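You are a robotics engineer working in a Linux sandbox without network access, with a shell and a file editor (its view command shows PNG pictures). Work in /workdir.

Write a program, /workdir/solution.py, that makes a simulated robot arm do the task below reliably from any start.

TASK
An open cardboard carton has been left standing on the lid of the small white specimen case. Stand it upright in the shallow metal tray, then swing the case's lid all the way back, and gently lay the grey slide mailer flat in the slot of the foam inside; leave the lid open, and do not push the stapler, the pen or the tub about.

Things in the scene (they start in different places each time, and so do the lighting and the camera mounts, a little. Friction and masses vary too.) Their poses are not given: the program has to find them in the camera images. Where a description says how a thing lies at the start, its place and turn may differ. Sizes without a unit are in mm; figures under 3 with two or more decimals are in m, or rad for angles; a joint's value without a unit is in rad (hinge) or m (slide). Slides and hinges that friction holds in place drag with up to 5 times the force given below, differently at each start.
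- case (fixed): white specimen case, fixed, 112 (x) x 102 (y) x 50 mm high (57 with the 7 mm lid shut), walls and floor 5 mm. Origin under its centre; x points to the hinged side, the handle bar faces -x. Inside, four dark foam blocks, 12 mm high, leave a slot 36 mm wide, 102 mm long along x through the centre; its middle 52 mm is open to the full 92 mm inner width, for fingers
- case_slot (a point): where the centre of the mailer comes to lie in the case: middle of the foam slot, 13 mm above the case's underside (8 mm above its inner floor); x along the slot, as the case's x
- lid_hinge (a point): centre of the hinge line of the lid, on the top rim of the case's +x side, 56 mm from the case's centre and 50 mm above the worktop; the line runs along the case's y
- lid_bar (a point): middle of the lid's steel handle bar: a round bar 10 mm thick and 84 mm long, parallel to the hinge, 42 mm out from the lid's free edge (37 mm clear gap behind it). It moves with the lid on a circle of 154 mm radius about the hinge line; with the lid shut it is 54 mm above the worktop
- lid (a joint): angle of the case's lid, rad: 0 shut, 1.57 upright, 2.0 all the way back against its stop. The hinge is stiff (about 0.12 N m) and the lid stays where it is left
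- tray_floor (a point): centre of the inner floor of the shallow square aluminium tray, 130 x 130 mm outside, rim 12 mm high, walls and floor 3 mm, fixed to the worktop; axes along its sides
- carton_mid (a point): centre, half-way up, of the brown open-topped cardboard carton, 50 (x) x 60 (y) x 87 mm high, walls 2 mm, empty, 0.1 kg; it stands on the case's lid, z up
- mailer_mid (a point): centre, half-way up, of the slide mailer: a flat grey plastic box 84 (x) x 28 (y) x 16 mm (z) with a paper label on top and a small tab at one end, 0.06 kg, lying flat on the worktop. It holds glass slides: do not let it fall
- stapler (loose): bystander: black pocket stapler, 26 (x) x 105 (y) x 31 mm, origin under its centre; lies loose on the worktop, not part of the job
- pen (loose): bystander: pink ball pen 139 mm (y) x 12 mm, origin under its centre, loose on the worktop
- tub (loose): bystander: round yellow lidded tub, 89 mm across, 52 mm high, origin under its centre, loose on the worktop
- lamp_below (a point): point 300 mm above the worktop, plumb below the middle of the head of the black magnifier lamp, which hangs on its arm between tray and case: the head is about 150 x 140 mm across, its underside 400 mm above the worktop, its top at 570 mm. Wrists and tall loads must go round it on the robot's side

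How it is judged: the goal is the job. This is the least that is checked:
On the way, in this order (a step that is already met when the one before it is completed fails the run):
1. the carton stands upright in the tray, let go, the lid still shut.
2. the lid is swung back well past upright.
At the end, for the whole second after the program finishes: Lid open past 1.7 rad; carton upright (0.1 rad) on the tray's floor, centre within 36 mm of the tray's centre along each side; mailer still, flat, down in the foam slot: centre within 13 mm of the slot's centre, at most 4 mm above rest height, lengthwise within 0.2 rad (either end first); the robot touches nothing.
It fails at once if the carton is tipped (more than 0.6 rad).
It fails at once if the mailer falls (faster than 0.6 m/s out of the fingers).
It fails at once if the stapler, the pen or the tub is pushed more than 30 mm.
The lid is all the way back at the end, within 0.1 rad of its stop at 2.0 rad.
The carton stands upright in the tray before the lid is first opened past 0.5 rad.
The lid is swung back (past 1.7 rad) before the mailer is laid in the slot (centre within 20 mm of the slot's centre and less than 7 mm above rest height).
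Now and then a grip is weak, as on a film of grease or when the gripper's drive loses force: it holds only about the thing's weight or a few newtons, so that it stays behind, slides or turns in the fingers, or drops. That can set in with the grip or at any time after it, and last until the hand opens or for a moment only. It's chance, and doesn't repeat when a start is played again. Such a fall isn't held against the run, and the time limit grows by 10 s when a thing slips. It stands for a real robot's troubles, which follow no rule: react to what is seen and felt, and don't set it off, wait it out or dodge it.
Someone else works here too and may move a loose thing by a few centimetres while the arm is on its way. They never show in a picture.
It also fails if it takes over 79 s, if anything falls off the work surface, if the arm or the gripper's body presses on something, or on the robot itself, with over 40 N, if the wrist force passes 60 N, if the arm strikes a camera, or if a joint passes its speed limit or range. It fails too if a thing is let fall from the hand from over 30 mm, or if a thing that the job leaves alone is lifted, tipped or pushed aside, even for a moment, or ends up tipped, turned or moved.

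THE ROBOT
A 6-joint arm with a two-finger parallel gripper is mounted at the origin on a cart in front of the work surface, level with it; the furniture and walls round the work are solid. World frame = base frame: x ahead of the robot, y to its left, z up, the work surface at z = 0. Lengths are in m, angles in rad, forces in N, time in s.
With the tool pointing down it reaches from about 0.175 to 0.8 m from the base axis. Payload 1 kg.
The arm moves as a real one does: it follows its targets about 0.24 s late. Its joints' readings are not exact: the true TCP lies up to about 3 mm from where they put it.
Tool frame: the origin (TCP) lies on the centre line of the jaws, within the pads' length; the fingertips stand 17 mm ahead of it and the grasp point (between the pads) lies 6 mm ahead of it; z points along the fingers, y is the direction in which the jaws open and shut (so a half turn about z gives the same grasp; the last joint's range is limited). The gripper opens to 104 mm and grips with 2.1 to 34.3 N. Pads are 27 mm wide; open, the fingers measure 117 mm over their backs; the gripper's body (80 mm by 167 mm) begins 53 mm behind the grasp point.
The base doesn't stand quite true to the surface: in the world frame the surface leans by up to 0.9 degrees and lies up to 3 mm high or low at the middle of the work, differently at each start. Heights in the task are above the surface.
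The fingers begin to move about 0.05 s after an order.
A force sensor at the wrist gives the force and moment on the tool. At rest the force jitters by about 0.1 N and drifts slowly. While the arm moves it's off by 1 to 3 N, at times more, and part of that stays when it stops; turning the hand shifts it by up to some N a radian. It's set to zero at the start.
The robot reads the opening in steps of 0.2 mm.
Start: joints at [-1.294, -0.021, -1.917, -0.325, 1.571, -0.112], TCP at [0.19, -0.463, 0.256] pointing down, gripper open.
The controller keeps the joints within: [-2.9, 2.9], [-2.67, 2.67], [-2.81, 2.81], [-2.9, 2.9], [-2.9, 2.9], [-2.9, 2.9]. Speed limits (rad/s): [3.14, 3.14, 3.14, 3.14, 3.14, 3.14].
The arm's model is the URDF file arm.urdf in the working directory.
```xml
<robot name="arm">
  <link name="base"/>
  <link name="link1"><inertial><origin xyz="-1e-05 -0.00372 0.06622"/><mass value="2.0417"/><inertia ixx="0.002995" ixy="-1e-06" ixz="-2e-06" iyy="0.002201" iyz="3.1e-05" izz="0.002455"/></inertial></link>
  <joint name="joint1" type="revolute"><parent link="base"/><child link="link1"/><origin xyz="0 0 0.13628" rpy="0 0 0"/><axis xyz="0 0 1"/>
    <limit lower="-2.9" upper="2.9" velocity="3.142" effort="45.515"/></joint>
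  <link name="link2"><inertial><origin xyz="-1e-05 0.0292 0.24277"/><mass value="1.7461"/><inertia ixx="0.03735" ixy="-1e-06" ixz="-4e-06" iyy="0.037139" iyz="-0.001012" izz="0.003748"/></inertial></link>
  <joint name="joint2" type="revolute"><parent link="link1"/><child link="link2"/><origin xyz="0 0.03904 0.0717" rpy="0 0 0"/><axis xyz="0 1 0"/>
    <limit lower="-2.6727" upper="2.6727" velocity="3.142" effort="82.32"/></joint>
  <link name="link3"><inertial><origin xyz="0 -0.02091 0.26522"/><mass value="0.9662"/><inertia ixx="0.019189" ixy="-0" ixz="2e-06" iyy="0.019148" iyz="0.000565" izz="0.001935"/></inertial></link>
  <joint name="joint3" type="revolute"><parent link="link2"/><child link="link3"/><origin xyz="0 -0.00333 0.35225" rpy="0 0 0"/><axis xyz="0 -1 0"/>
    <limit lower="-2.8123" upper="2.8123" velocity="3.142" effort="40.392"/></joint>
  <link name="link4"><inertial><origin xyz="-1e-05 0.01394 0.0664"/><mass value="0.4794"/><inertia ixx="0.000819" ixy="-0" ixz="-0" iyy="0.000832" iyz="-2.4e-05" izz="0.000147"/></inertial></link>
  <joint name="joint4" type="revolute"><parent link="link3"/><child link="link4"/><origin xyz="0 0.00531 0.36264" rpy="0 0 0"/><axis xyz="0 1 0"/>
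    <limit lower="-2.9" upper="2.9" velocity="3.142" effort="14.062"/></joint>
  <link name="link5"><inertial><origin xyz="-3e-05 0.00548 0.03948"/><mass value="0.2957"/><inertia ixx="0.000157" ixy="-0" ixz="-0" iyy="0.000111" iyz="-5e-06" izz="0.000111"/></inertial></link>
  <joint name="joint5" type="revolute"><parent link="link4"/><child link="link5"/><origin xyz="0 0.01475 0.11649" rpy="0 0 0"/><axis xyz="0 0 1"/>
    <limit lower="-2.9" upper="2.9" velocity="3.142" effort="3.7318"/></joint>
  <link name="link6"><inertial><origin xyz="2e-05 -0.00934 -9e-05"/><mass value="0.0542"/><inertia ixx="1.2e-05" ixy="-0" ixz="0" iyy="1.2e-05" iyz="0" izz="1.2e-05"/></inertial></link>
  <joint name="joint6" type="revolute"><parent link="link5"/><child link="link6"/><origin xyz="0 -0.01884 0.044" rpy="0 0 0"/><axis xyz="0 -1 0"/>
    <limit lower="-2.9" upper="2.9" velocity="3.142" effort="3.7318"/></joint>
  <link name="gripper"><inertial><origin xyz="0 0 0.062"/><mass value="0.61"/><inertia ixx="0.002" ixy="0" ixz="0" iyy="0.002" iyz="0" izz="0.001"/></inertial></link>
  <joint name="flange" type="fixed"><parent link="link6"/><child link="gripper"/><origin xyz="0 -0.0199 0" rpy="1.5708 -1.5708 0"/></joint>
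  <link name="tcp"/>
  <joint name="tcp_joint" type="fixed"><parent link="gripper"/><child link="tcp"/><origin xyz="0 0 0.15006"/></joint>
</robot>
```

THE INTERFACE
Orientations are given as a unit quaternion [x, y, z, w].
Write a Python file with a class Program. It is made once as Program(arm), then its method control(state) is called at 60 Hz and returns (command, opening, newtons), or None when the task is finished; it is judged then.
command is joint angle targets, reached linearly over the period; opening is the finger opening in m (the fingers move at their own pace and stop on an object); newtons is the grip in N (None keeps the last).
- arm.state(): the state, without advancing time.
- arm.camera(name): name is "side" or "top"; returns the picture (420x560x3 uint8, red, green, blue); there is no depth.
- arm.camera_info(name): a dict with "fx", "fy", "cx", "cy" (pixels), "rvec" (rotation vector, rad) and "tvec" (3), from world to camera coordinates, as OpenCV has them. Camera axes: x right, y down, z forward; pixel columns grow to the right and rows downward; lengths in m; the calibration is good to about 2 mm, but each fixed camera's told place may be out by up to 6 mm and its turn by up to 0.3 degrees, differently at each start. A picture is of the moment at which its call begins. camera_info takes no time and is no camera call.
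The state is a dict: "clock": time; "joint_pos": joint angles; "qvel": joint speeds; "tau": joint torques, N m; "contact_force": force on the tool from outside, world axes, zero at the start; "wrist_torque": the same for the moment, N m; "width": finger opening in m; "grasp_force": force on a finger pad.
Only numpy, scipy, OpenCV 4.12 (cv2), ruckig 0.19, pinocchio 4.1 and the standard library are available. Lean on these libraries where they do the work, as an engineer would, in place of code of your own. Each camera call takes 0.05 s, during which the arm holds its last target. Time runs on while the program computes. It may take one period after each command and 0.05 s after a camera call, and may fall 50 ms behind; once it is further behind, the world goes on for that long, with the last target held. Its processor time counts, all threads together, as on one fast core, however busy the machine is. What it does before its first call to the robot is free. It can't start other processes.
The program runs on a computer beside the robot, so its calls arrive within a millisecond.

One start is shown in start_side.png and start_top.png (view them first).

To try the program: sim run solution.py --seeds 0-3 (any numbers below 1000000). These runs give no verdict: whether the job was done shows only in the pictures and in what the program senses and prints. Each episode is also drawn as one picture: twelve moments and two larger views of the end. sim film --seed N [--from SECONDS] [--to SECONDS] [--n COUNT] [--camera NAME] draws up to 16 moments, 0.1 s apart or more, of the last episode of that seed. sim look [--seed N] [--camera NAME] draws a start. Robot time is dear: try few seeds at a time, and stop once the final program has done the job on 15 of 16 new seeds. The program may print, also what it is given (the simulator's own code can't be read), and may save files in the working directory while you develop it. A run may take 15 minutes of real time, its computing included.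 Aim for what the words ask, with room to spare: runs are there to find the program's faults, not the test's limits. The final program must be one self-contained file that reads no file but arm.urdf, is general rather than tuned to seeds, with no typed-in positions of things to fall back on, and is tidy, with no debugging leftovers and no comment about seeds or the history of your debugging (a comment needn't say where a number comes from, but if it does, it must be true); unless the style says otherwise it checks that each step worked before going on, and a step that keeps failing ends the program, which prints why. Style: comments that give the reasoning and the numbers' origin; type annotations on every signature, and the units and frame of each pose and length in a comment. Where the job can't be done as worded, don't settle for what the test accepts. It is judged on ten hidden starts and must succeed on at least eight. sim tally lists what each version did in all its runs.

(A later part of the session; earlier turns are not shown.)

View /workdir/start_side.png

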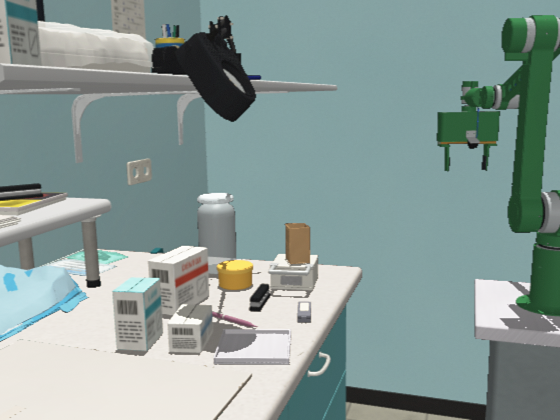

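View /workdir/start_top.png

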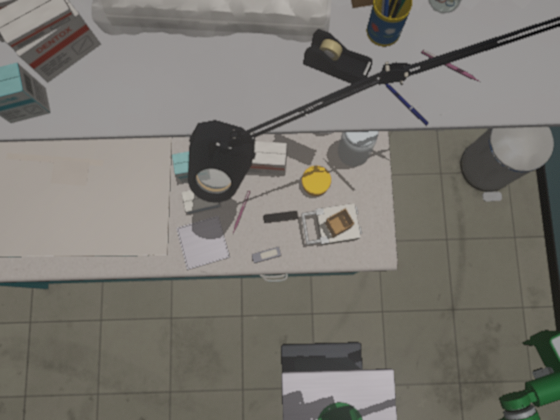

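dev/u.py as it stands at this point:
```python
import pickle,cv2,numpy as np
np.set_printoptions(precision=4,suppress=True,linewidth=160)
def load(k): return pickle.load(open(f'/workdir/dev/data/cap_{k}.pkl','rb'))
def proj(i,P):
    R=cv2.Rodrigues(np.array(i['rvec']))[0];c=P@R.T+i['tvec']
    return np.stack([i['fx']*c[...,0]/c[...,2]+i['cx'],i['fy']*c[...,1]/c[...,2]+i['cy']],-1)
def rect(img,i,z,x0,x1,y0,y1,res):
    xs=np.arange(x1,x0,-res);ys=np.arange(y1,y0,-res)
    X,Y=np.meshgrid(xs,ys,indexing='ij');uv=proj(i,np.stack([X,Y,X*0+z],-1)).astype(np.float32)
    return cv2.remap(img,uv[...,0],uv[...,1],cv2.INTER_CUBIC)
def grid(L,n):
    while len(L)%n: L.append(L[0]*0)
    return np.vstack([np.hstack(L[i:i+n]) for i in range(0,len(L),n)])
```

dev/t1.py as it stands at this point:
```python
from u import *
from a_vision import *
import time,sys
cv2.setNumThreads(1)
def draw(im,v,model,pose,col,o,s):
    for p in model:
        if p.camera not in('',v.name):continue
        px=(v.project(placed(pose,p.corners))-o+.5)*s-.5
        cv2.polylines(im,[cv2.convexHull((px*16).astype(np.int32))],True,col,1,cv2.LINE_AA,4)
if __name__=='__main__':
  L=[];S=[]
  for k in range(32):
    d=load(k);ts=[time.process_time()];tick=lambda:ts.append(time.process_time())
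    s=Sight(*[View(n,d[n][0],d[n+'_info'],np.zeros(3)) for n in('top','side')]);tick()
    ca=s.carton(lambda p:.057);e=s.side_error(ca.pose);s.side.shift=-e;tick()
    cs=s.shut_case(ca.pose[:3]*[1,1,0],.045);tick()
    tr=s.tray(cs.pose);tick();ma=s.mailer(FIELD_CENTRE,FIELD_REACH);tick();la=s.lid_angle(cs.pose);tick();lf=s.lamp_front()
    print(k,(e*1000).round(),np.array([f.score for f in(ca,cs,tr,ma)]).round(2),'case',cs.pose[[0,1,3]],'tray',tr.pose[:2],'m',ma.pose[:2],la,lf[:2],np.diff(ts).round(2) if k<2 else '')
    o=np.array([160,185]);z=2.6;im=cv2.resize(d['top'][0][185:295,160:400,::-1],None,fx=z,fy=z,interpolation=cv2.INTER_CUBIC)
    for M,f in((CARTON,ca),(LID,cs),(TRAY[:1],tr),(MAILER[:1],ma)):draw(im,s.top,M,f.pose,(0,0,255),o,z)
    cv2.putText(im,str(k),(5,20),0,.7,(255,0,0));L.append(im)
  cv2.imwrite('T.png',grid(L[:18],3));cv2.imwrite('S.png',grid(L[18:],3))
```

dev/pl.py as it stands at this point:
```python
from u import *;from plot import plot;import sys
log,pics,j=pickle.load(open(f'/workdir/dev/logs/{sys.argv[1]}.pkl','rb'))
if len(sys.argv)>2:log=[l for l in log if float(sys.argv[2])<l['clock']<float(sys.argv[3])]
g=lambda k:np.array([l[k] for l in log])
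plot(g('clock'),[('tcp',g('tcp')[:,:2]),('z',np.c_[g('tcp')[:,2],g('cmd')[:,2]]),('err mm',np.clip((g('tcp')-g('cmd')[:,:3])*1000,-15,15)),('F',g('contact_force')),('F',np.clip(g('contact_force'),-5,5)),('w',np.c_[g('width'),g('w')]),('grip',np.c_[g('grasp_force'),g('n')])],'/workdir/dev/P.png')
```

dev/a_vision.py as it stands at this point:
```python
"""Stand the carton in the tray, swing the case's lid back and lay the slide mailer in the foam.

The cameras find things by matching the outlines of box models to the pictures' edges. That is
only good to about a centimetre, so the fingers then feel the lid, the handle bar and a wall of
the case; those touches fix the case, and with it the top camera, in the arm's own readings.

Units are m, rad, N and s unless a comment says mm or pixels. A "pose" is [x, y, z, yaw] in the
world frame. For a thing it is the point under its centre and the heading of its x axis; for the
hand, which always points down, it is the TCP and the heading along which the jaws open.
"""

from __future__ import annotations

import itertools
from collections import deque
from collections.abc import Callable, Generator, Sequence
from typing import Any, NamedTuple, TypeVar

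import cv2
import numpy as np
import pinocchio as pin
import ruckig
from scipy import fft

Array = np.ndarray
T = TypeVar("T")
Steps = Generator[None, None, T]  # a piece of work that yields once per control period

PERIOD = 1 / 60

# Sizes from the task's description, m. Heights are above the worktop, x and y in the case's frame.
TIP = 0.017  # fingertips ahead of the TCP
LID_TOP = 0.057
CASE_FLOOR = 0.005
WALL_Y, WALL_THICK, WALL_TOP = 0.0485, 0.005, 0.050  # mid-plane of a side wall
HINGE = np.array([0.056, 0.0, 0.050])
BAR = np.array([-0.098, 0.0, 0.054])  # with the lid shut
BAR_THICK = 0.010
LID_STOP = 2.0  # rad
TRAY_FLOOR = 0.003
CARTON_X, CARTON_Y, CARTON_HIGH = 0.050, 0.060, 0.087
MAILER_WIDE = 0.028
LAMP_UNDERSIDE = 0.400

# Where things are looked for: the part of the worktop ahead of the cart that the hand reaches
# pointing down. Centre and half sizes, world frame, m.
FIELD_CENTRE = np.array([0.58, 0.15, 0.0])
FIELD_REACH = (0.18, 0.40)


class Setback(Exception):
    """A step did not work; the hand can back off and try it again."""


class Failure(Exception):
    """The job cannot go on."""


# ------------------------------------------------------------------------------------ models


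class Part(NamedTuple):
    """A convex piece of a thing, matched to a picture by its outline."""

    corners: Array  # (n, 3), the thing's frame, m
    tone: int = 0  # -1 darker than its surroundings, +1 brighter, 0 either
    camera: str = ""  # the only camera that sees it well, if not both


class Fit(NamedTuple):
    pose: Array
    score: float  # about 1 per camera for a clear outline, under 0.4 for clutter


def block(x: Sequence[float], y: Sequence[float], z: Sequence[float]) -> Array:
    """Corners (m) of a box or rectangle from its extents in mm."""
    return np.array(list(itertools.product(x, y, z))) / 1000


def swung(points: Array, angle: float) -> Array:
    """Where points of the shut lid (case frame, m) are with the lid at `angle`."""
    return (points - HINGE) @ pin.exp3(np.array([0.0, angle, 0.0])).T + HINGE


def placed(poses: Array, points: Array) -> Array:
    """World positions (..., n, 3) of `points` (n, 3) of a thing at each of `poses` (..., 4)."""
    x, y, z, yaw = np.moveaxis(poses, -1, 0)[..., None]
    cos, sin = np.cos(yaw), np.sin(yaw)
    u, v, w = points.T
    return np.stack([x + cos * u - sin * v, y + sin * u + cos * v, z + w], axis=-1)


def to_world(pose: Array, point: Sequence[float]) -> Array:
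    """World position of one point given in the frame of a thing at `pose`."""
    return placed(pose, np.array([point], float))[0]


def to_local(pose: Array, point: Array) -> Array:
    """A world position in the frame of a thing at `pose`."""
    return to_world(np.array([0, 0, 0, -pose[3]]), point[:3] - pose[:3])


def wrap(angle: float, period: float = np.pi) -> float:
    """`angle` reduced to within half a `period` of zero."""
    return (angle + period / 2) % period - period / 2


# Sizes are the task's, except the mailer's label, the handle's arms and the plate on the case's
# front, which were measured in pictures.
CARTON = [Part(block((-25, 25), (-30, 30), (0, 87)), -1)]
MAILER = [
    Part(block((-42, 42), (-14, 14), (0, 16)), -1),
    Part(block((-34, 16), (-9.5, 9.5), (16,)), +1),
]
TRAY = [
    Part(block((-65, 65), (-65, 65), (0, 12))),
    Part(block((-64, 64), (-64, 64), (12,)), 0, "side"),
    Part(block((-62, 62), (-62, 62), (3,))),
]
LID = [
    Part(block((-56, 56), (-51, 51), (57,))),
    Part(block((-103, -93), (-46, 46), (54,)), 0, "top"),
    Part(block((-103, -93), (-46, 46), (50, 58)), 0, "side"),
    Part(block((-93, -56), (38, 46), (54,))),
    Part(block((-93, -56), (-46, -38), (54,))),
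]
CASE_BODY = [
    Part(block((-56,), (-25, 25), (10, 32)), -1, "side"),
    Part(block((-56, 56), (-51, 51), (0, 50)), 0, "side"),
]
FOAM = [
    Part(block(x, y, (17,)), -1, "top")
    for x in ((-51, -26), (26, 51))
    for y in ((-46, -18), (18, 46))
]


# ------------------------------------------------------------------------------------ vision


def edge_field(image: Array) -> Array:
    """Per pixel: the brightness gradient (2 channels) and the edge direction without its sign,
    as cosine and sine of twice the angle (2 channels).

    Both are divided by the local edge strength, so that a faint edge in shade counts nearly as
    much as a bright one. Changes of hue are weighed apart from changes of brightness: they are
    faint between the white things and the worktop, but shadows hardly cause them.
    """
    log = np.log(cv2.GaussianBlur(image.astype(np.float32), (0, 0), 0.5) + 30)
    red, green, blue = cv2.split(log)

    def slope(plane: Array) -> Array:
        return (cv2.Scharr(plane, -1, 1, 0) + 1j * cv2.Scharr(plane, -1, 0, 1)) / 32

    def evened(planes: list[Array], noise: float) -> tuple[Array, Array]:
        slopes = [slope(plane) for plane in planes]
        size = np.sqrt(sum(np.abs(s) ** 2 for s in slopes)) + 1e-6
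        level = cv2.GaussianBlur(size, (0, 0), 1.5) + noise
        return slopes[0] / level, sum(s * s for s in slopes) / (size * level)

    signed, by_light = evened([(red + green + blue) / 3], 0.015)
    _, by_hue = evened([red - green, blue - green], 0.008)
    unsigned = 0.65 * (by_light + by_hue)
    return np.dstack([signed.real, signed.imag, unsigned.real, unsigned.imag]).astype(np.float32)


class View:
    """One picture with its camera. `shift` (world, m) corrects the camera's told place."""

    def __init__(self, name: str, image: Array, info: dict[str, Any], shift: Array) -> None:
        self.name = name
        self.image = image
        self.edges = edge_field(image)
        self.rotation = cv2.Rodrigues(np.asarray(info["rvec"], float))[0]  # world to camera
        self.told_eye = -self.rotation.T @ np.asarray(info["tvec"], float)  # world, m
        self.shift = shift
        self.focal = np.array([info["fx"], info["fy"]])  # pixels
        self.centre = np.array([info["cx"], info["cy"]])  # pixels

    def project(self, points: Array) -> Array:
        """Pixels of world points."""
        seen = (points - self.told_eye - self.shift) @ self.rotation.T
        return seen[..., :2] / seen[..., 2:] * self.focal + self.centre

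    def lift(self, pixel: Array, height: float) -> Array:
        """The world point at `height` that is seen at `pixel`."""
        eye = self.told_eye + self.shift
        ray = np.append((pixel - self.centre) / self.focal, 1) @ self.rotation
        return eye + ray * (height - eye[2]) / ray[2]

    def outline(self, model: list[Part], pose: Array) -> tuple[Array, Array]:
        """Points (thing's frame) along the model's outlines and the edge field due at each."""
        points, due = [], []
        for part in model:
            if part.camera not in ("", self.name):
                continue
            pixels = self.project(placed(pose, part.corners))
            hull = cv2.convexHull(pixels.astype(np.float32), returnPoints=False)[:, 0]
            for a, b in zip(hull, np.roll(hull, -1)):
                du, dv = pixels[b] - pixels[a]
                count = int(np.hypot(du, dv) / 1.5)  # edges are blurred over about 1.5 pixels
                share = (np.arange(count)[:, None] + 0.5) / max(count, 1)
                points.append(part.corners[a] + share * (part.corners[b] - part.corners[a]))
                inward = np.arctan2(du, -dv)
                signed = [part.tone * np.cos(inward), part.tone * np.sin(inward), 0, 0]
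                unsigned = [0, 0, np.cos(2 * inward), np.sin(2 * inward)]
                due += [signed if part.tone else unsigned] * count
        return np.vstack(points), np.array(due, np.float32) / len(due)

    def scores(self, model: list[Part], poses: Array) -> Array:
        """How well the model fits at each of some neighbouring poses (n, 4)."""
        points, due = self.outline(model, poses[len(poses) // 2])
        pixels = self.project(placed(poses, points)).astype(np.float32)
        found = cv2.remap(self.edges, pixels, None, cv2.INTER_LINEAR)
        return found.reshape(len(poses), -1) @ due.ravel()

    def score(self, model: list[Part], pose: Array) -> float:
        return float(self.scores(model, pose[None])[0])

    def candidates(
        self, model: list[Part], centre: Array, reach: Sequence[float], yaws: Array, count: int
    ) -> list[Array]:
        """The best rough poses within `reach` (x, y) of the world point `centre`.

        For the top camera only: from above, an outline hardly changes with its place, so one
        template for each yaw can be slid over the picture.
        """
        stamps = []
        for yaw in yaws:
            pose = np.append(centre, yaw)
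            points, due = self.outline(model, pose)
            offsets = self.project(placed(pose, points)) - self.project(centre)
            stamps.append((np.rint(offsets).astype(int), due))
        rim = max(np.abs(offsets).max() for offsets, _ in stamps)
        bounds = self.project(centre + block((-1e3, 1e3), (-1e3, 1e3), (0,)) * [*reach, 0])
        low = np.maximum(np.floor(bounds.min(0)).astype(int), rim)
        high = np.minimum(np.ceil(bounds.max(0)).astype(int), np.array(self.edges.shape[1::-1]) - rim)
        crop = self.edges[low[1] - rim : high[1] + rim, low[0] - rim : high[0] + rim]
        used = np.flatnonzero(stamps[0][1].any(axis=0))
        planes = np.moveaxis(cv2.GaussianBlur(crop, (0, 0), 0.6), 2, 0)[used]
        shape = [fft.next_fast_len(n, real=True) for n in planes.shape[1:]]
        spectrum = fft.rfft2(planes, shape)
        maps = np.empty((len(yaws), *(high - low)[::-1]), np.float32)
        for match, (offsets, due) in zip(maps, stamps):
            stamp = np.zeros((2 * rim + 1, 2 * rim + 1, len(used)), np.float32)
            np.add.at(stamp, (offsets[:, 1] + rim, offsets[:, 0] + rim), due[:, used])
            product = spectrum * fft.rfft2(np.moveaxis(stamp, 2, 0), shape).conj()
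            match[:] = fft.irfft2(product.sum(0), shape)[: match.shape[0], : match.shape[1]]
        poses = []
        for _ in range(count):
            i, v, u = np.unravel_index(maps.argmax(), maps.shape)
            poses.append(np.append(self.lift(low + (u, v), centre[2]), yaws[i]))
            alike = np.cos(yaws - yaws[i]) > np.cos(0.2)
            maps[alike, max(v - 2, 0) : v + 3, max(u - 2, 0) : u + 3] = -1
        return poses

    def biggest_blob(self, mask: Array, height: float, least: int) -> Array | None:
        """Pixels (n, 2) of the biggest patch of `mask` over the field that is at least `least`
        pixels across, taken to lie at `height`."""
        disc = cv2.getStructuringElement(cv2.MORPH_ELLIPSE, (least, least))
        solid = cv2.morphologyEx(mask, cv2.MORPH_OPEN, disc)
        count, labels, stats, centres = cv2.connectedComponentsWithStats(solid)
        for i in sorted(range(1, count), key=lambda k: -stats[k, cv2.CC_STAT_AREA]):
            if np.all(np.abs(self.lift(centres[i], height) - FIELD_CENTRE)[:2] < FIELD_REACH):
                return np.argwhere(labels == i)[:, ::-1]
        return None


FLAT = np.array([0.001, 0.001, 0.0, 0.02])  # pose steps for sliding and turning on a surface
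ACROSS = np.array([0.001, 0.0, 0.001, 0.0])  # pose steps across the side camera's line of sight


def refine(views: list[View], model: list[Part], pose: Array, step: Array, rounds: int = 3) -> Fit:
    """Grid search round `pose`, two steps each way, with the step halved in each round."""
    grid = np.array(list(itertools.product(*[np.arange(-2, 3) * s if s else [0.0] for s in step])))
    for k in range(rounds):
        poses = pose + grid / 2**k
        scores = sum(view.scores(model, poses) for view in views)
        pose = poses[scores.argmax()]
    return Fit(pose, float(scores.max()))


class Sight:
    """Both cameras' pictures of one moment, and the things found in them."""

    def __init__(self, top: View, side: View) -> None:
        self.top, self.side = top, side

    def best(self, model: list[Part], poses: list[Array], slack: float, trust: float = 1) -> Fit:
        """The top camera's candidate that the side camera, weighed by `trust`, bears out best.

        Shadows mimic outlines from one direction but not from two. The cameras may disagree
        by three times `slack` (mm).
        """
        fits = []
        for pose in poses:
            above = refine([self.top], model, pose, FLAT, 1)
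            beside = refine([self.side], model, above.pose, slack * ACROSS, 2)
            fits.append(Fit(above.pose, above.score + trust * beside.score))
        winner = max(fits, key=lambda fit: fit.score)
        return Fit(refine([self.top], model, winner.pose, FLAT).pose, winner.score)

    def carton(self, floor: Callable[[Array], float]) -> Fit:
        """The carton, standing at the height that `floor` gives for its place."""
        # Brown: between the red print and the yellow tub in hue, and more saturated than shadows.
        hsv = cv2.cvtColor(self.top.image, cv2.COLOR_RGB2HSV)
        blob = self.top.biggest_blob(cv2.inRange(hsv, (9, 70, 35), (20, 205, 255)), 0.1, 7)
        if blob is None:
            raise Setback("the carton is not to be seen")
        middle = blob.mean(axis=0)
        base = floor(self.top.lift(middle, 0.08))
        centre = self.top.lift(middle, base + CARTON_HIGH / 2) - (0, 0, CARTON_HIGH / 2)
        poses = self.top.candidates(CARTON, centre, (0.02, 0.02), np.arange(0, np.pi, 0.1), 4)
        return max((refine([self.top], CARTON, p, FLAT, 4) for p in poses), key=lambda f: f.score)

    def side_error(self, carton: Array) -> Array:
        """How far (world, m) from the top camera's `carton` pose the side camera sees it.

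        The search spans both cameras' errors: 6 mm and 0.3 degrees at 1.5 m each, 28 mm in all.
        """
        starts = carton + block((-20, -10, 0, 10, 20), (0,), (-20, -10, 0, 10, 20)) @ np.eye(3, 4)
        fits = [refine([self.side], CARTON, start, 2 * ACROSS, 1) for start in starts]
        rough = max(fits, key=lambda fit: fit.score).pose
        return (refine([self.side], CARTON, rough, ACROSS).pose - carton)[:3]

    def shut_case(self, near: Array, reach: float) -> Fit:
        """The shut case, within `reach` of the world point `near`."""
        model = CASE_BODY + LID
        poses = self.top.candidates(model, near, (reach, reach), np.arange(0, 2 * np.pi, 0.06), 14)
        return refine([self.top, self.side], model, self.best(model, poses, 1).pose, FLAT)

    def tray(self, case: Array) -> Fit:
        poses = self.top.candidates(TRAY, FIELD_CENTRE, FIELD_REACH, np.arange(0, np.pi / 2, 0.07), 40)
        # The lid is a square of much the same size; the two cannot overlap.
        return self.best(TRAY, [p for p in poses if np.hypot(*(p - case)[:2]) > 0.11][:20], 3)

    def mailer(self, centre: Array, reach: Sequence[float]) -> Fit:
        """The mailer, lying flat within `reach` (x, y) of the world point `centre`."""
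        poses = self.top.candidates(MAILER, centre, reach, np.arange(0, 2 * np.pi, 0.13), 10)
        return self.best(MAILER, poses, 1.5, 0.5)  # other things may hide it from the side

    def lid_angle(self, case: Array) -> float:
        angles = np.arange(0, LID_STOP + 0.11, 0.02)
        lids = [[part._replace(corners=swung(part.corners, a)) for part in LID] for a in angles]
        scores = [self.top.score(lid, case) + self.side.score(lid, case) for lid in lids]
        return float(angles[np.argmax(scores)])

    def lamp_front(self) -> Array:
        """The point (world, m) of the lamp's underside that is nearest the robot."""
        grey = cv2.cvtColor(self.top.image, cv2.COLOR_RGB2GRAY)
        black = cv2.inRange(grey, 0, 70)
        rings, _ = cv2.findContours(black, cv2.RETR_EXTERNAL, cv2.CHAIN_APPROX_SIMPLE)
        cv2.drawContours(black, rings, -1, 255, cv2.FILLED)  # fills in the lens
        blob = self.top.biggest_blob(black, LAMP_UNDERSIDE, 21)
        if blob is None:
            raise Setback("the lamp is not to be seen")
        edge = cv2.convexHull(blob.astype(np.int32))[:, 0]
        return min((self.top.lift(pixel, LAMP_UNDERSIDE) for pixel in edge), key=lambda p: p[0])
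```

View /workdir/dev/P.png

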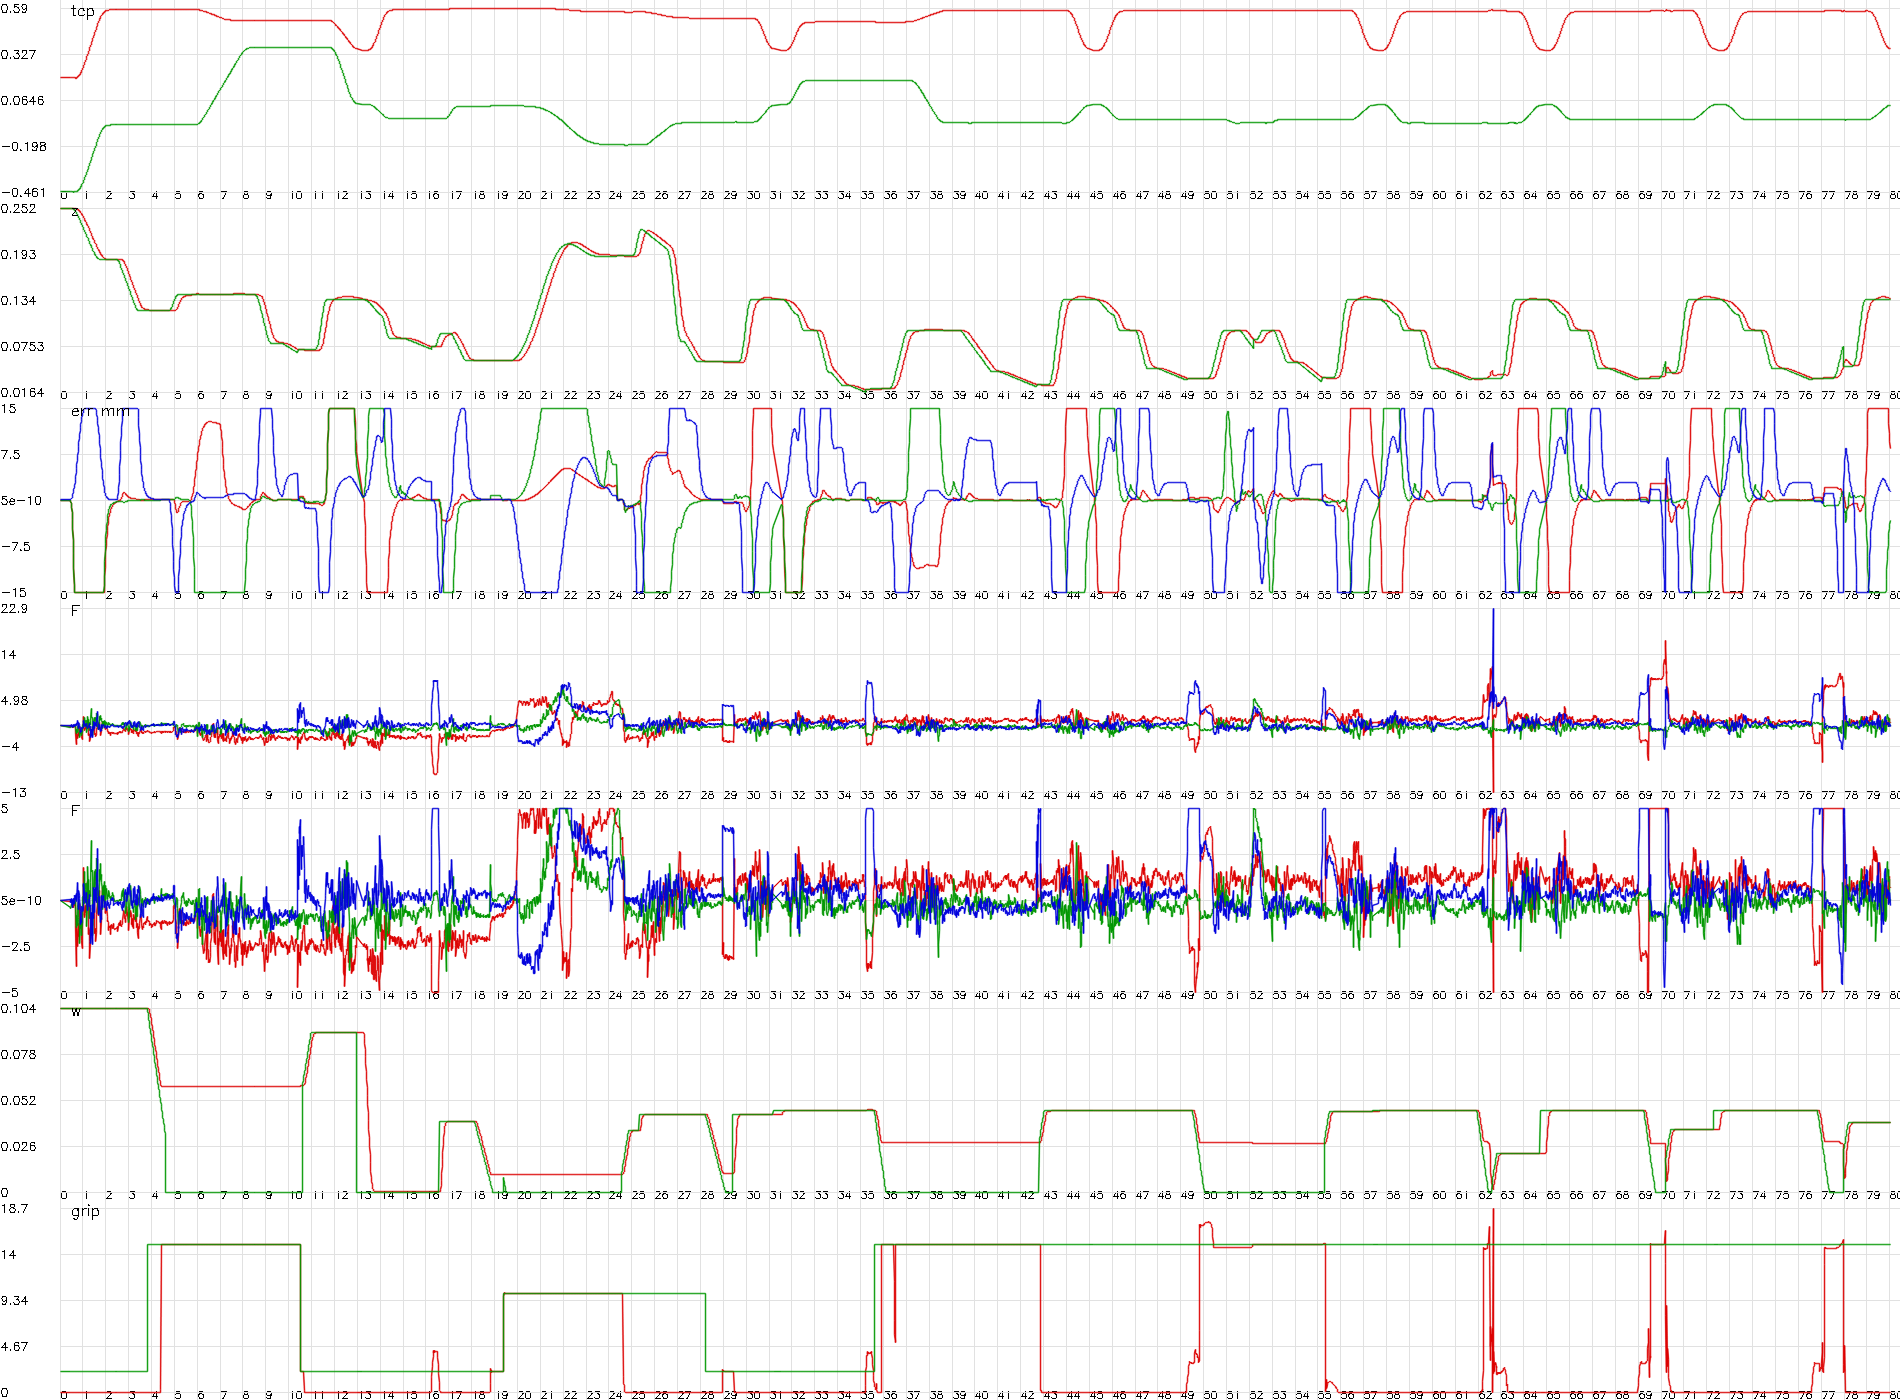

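```bash
cd /workdir/dev; cat > v3.py <<'E'
from u import *;from a_vision import *;from t1 import draw;import sys
log,pics,j=pickle.load(open(f'logs/{sys.argv[1]}.pkl','rb'));L=[]
for t,n,im,info,sh in pics:
    if n=='top' and t>25:
        v=View(n,im,info,j['shifts'][n]);c=j['case']
        X,Y=np.meshgrid(np.arange(-80,140,.35),np.arange(70,-70,-.35));P=placed(c,np.c_[X.ravel(),Y.ravel(),X.ravel()*0+19]/1000);uv=v.project(P).reshape(*X.shape,2).astype(np.float32)
        r=cv2.remap(im[...,::-1].copy(),uv,None,cv2.INTER_CUBIC)
        for x in(-51,-26,0,26,51):
            for y in(-46,-18,0,18,46):cv2.circle(r,(int((x+80)/.35),int((70-y)/.35)),2,(0,0,255),-1)
        cv2.putText(r,f'{t:.1f}',(5,20),0,.7,(255,0,0));L.append(r)
cv2.imwrite('T.png',grid(L,3))
E
python3 v3.py 0
```

View /workdir/dev/T.png

View /workdir/pics/film_34_0.png

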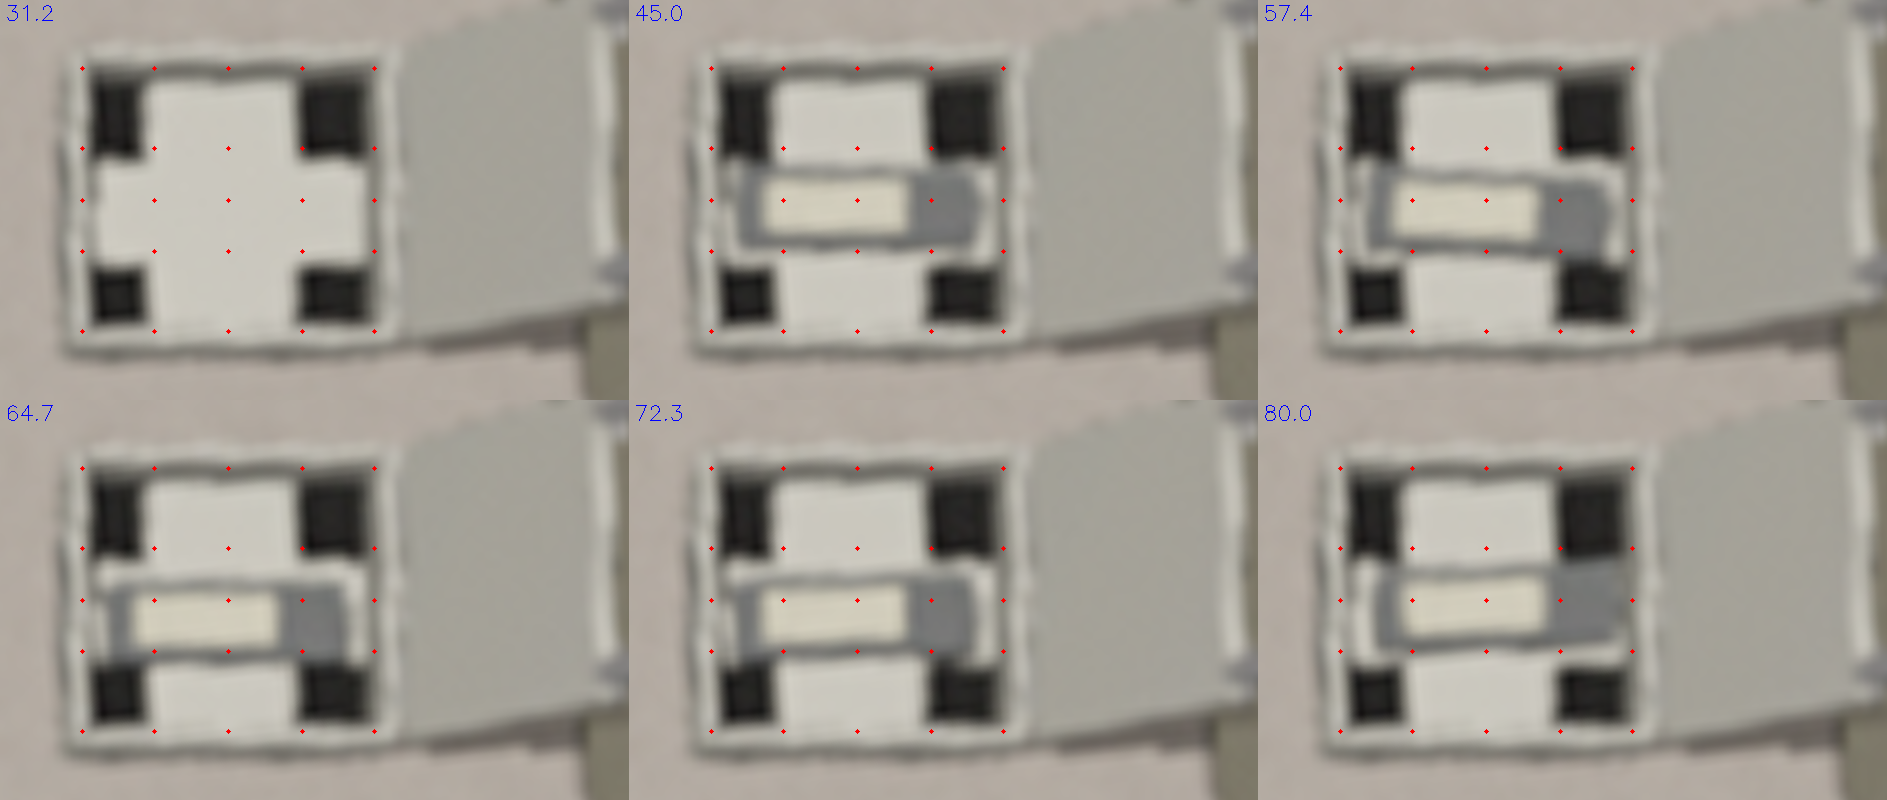

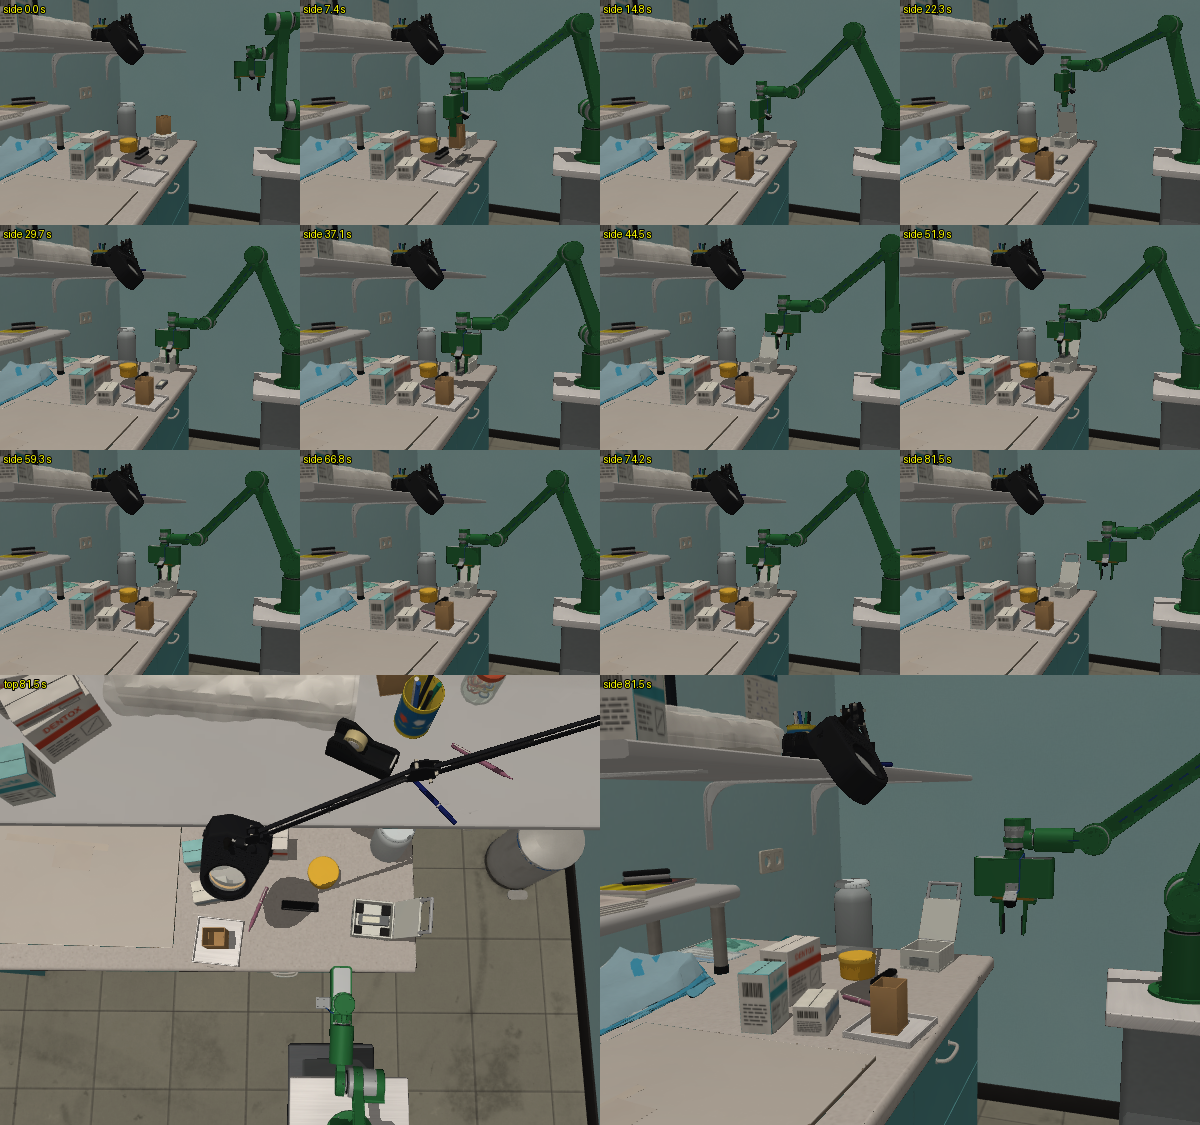

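```bash
cd /workdir/dev; python3 - <<'E'
s=open('a_vision.py').read()
def rep(a,b):
    global s
    assert s.count(a)==1,a
    s=s.replace(a,b)
rep('''if not both
''','''if not both
    within: tuple[float, float] = (np.inf, np.inf)  # m; further out in x or y its outline is hidden
''')
rep('''    Part(block(x, y, (17,)), -1, "top")
''','''    Part(block(x, y, (5, 17)), -1, "top", (0.043, 0.038))  # the walls hide the outer edges
''')
rep('''                points.append(part.corners[a] + share * (part.corners[b] - part.corners[a]))
''','''                along = part.corners[a] + share * (part.corners[b] - part.corners[a])
                points.append(along[np.all(np.abs(along[:, :2]) < part.within, axis=1)])
''')
rep("else unsigned] * count","else unsigned] * len(points[-1])")
i=s.index("    def mailer(");j=s.index("    def lid_angle")
s=s[:i]+'''    def mailer(self, centre: Array, reach: Sequence[float]) -> Fit:
        """The mailer, lying flat within `reach` (x, y) of the world point `centre`.

        It is often hidden from the side, so the top camera decides alone. The score leans on the
        weaker of box and label, as the stapler passes for one and the foam's slot for the other.
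        """
        fits = []
        for rough in self.top.candidates(MAILER, centre, reach, np.arange(0, 2 * np.pi, 0.13), 12):
            pose, score = refine([self.top], MAILER, rough, FLAT)
            fits.append(Fit(pose, (score + min(self.top.score([p], pose) for p in MAILER)) / 2))
        return max(fits, key=lambda fit: fit.score)

'''+s[j:]
rep('''slack: float, trust: float = 1) -> Fit:
        """The top camera's candidate that the side camera, weighed by `trust`, bears out best.''','''slack: float) -> Fit:
        """The top camera's candidate that the side camera bears out best.''')
rep("trust * beside","beside")
open('a_vision.py','w').write(s)
E
cat > t2.py <<'E'
from u import *;from a_vision import *
def allm(s,c,r):
    o=[]
    for rough in s.top.candidates(MAILER,c,r,np.arange(0,2*np.pi,.13),12):
        p,sc=refine([s.top],MAILER,rough,FLAT);o.append(((sc+min(s.top.score([q],p) for q in MAILER))/2,p))
    o.sort(key=lambda a:-a[0]);far=[a[0] for a in o if np.hypot(*(a[1]-o[0][1])[:2])>.05];near=[a[0] for a in o if .006<np.hypot(*(a[1]-o[0][1])[:2])<.05]
    return round(o[0][0],2),o[0][1],round(max(far+[0]),2),round(max(near+[0]),2)
for k in range(32):
    d=load(k);s=Sight(*[View(n,d[n][0],d[n+'_info'],np.zeros(3)) for n in('top','side')]);print(k,allm(s,FIELD_CENTRE,FIELD_REACH))
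log,pics,j=pickle.load(open('logs/0.pkl','rb'))
for t,n,im,info,sh in pics:
    if n=='top' and t>25:
        v=View(n,im,info,j['shifts'][n]);s=Sight(v,v);f=refine([v],FOAM,j['case'],3*FLAT*(1,1,0,.4),5);m=allm(s,j['case'][:3]+[0,0,.005],(.035,.035));print(t,f,m,to_local(f.pose,m[1]),allm(s,FIELD_CENTRE,FIELD_REACH))
E
python3 t2.py
```

```text
0 (1.03, array([0.5168, 0.1727, 0.    , 4.675 ]), 0.53, 0.72)
1 (0.87, array([0.524 , 0.0945, 0.    , 1.62  ]), 0.54, 0.73)
2 (0.87, array([0.5179, 0.2063, 0.    , 4.95  ]), 0.63, 0.64)
3 (0.74, array([0.519 , 0.1697, 0.    , 4.8   ]), 0.55, 0.55)
4 (1.01, array([0.6071, 0.1109, 0.    , 4.51  ]), 0.61, 0.69)
5 (1.07, array([0.494 , 0.2186, 0.    , 1.55  ]), 0.61, 0.64)
6 (0.84, array([0.5891, 0.1084, 0.    , 5.77  ]), 0.47, 0.59)
7 (1.1, array([0.5462, 0.1164, 0.    , 4.83  ]), 0.63, 0.72)
8 (0.98, array([0.6062, 0.036 , 0.    , 1.46  ]), 0.6, 0.69)
9 (0.75, array([0.6159, 0.1573, 0.    , 1.75  ]), 0.59, 0.51)
10 (0.74, array([0.5225, 0.1147, 0.    , 3.02  ]), 0.73, 0)
11 (0.88, array([0.497 , 0.0984, 0.    , 0.025 ]), 0.52, 0.59)
12 (0.98, array([0.4741, 0.2124, 0.    , 1.68  ]), 0.52, 0.64)
13 (1.09, array([0.5203, 0.0966, 0.    , 0.74  ]), 0.58, 0.71)
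14 (0.99, array([0.6464, 0.1261, 0.    , 4.595 ]), 0.64, 0.73)
15 (1.04, array([0.6468, 0.1802, 0.    , 2.495 ]), 0.57, 0.67)
16 (0.9, array([0.4759, 0.2339, 0.    , 4.44  ]), 0.59, 0.57)
17 (1.02, array([0.4991, 0.1915, 0.    , 1.705 ]), 0.62, 0.76)
18 (0.92, array([0.6107, 0.1414, 0.    , 1.3   ]), 0.71, 0.62)
19 (1.13, array([0.6259, 0.1673, 0.    , 1.55  ]), 0.52, 0.83)
20 (0.93, array([0.5266, 0.1577, 0.    , 1.495 ]), 0.09, 0.92)
21 (0.93, array([0.4936, 0.2463, 0.    , 0.07  ]), 0.6, 0.58)
22 (0.64, array([0.4735, 0.1974, 0.    , 1.715 ]), 0.62, 0.54)
23 (1.0, array([0.5305, 0.1489, 0.    , 4.865 ]), 0.57, 0.72)
24 (0.59, array([0.49  , 0.0014, 0.    , 4.55  ]), 0.53, 0.53)
25 (0.88, array([0.6063, 0.1532, 0.    , 1.455 ]), 0.57, 0.65)
26 (1.06, array([0.5589, 0.1109, 0.    , 4.98  ]), 0.55, 0.7)
27 (0.88, array([0.5043, 0.1773, 0.    , 3.27  ]), 0.59, 0.45)
28 (0.99, array([0.5177, 0.1349, 0.    , 4.455 ]), 0.53, 0.8)
29 (0.89, array([0.6205, 0.1491, 0.    , 1.6   ]), 0.56, 0.6)
30 (1.04, array([0.4833, 0.2571, 0.    , 4.975 ]), 0.68, 0.81)
31 (0.78, array([0.4828, 0.1924, 0.    , 1.42  ]), 0.55, 0.53)
31.175 Fit(pose=array([ 0.573 , -0.0644,  0.0002,  4.619 ]), score=1.1436457633972168) (0.67, array([ 0.6078, -0.0746,  0.0052,  4.61  ]), 0.33, 0.58) [0.0069 0.0356 0.005 ] (1.03, array([0.51  , 0.1767, 0.    , 4.675 ]), 0.68, 0.72)
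44.9667 Fit(pose=array([ 0.5707, -0.0644,  0.0002,  4.622 ]), score=1.046363353729248) (0.73, array([ 0.5735, -0.0668,  0.0052,  4.585 ]), 0, 0.65) [0.0021 0.003  0.005 ] (0.73, array([ 0.5743, -0.0675,  0.    ,  4.61  ]), 0.58, 0.66)
57.3833 Fit(pose=array([ 0.5735, -0.0642,  0.0002,  4.6445]), score=1.0637370347976685) (0.78, array([ 0.571 , -0.0668,  0.0052,  4.525 ]), 0, 0.64) [ 0.0027 -0.0023  0.005 ] (0.79, array([ 0.5718, -0.0677,  0.    ,  4.52  ]), 0.56, 0.63)
64.7083 Fit(pose=array([ 0.5748, -0.0646,  0.0002,  4.622 ]), score=1.1455020904541016) (0.74, array([ 0.5682, -0.0654,  0.0052,  4.61  ]), 0, 0.68) [ 0.0014 -0.0065  0.005 ] (0.75, array([ 0.5692, -0.0659,  0.    ,  4.61  ]), 0.58, 0.68)
72.2917 Fit(pose=array([ 0.5754, -0.0648,  0.0002,  4.622 ]), score=1.1066112518310547) (0.72, array([ 0.5705, -0.0653,  0.0052,  4.65  ]), 0, 0.69) [ 0.0009 -0.0048  0.005 ] (0.73, array([ 0.5712, -0.0661,  0.    ,  4.65  ]), 0.58, 0.68)
80.0083 Fit(pose=array([ 0.5711, -0.0644,  0.0002,  4.613 ]), score=1.0622830390930176) (0.72, array([ 0.5735, -0.0708,  0.0052,  4.69  ]), 0, 0.56) [0.0061 0.003  0.005 ] (0.73, array([ 0.5746, -0.0713,  0.    ,  4.71  ]), 0.67, 0.66)
```

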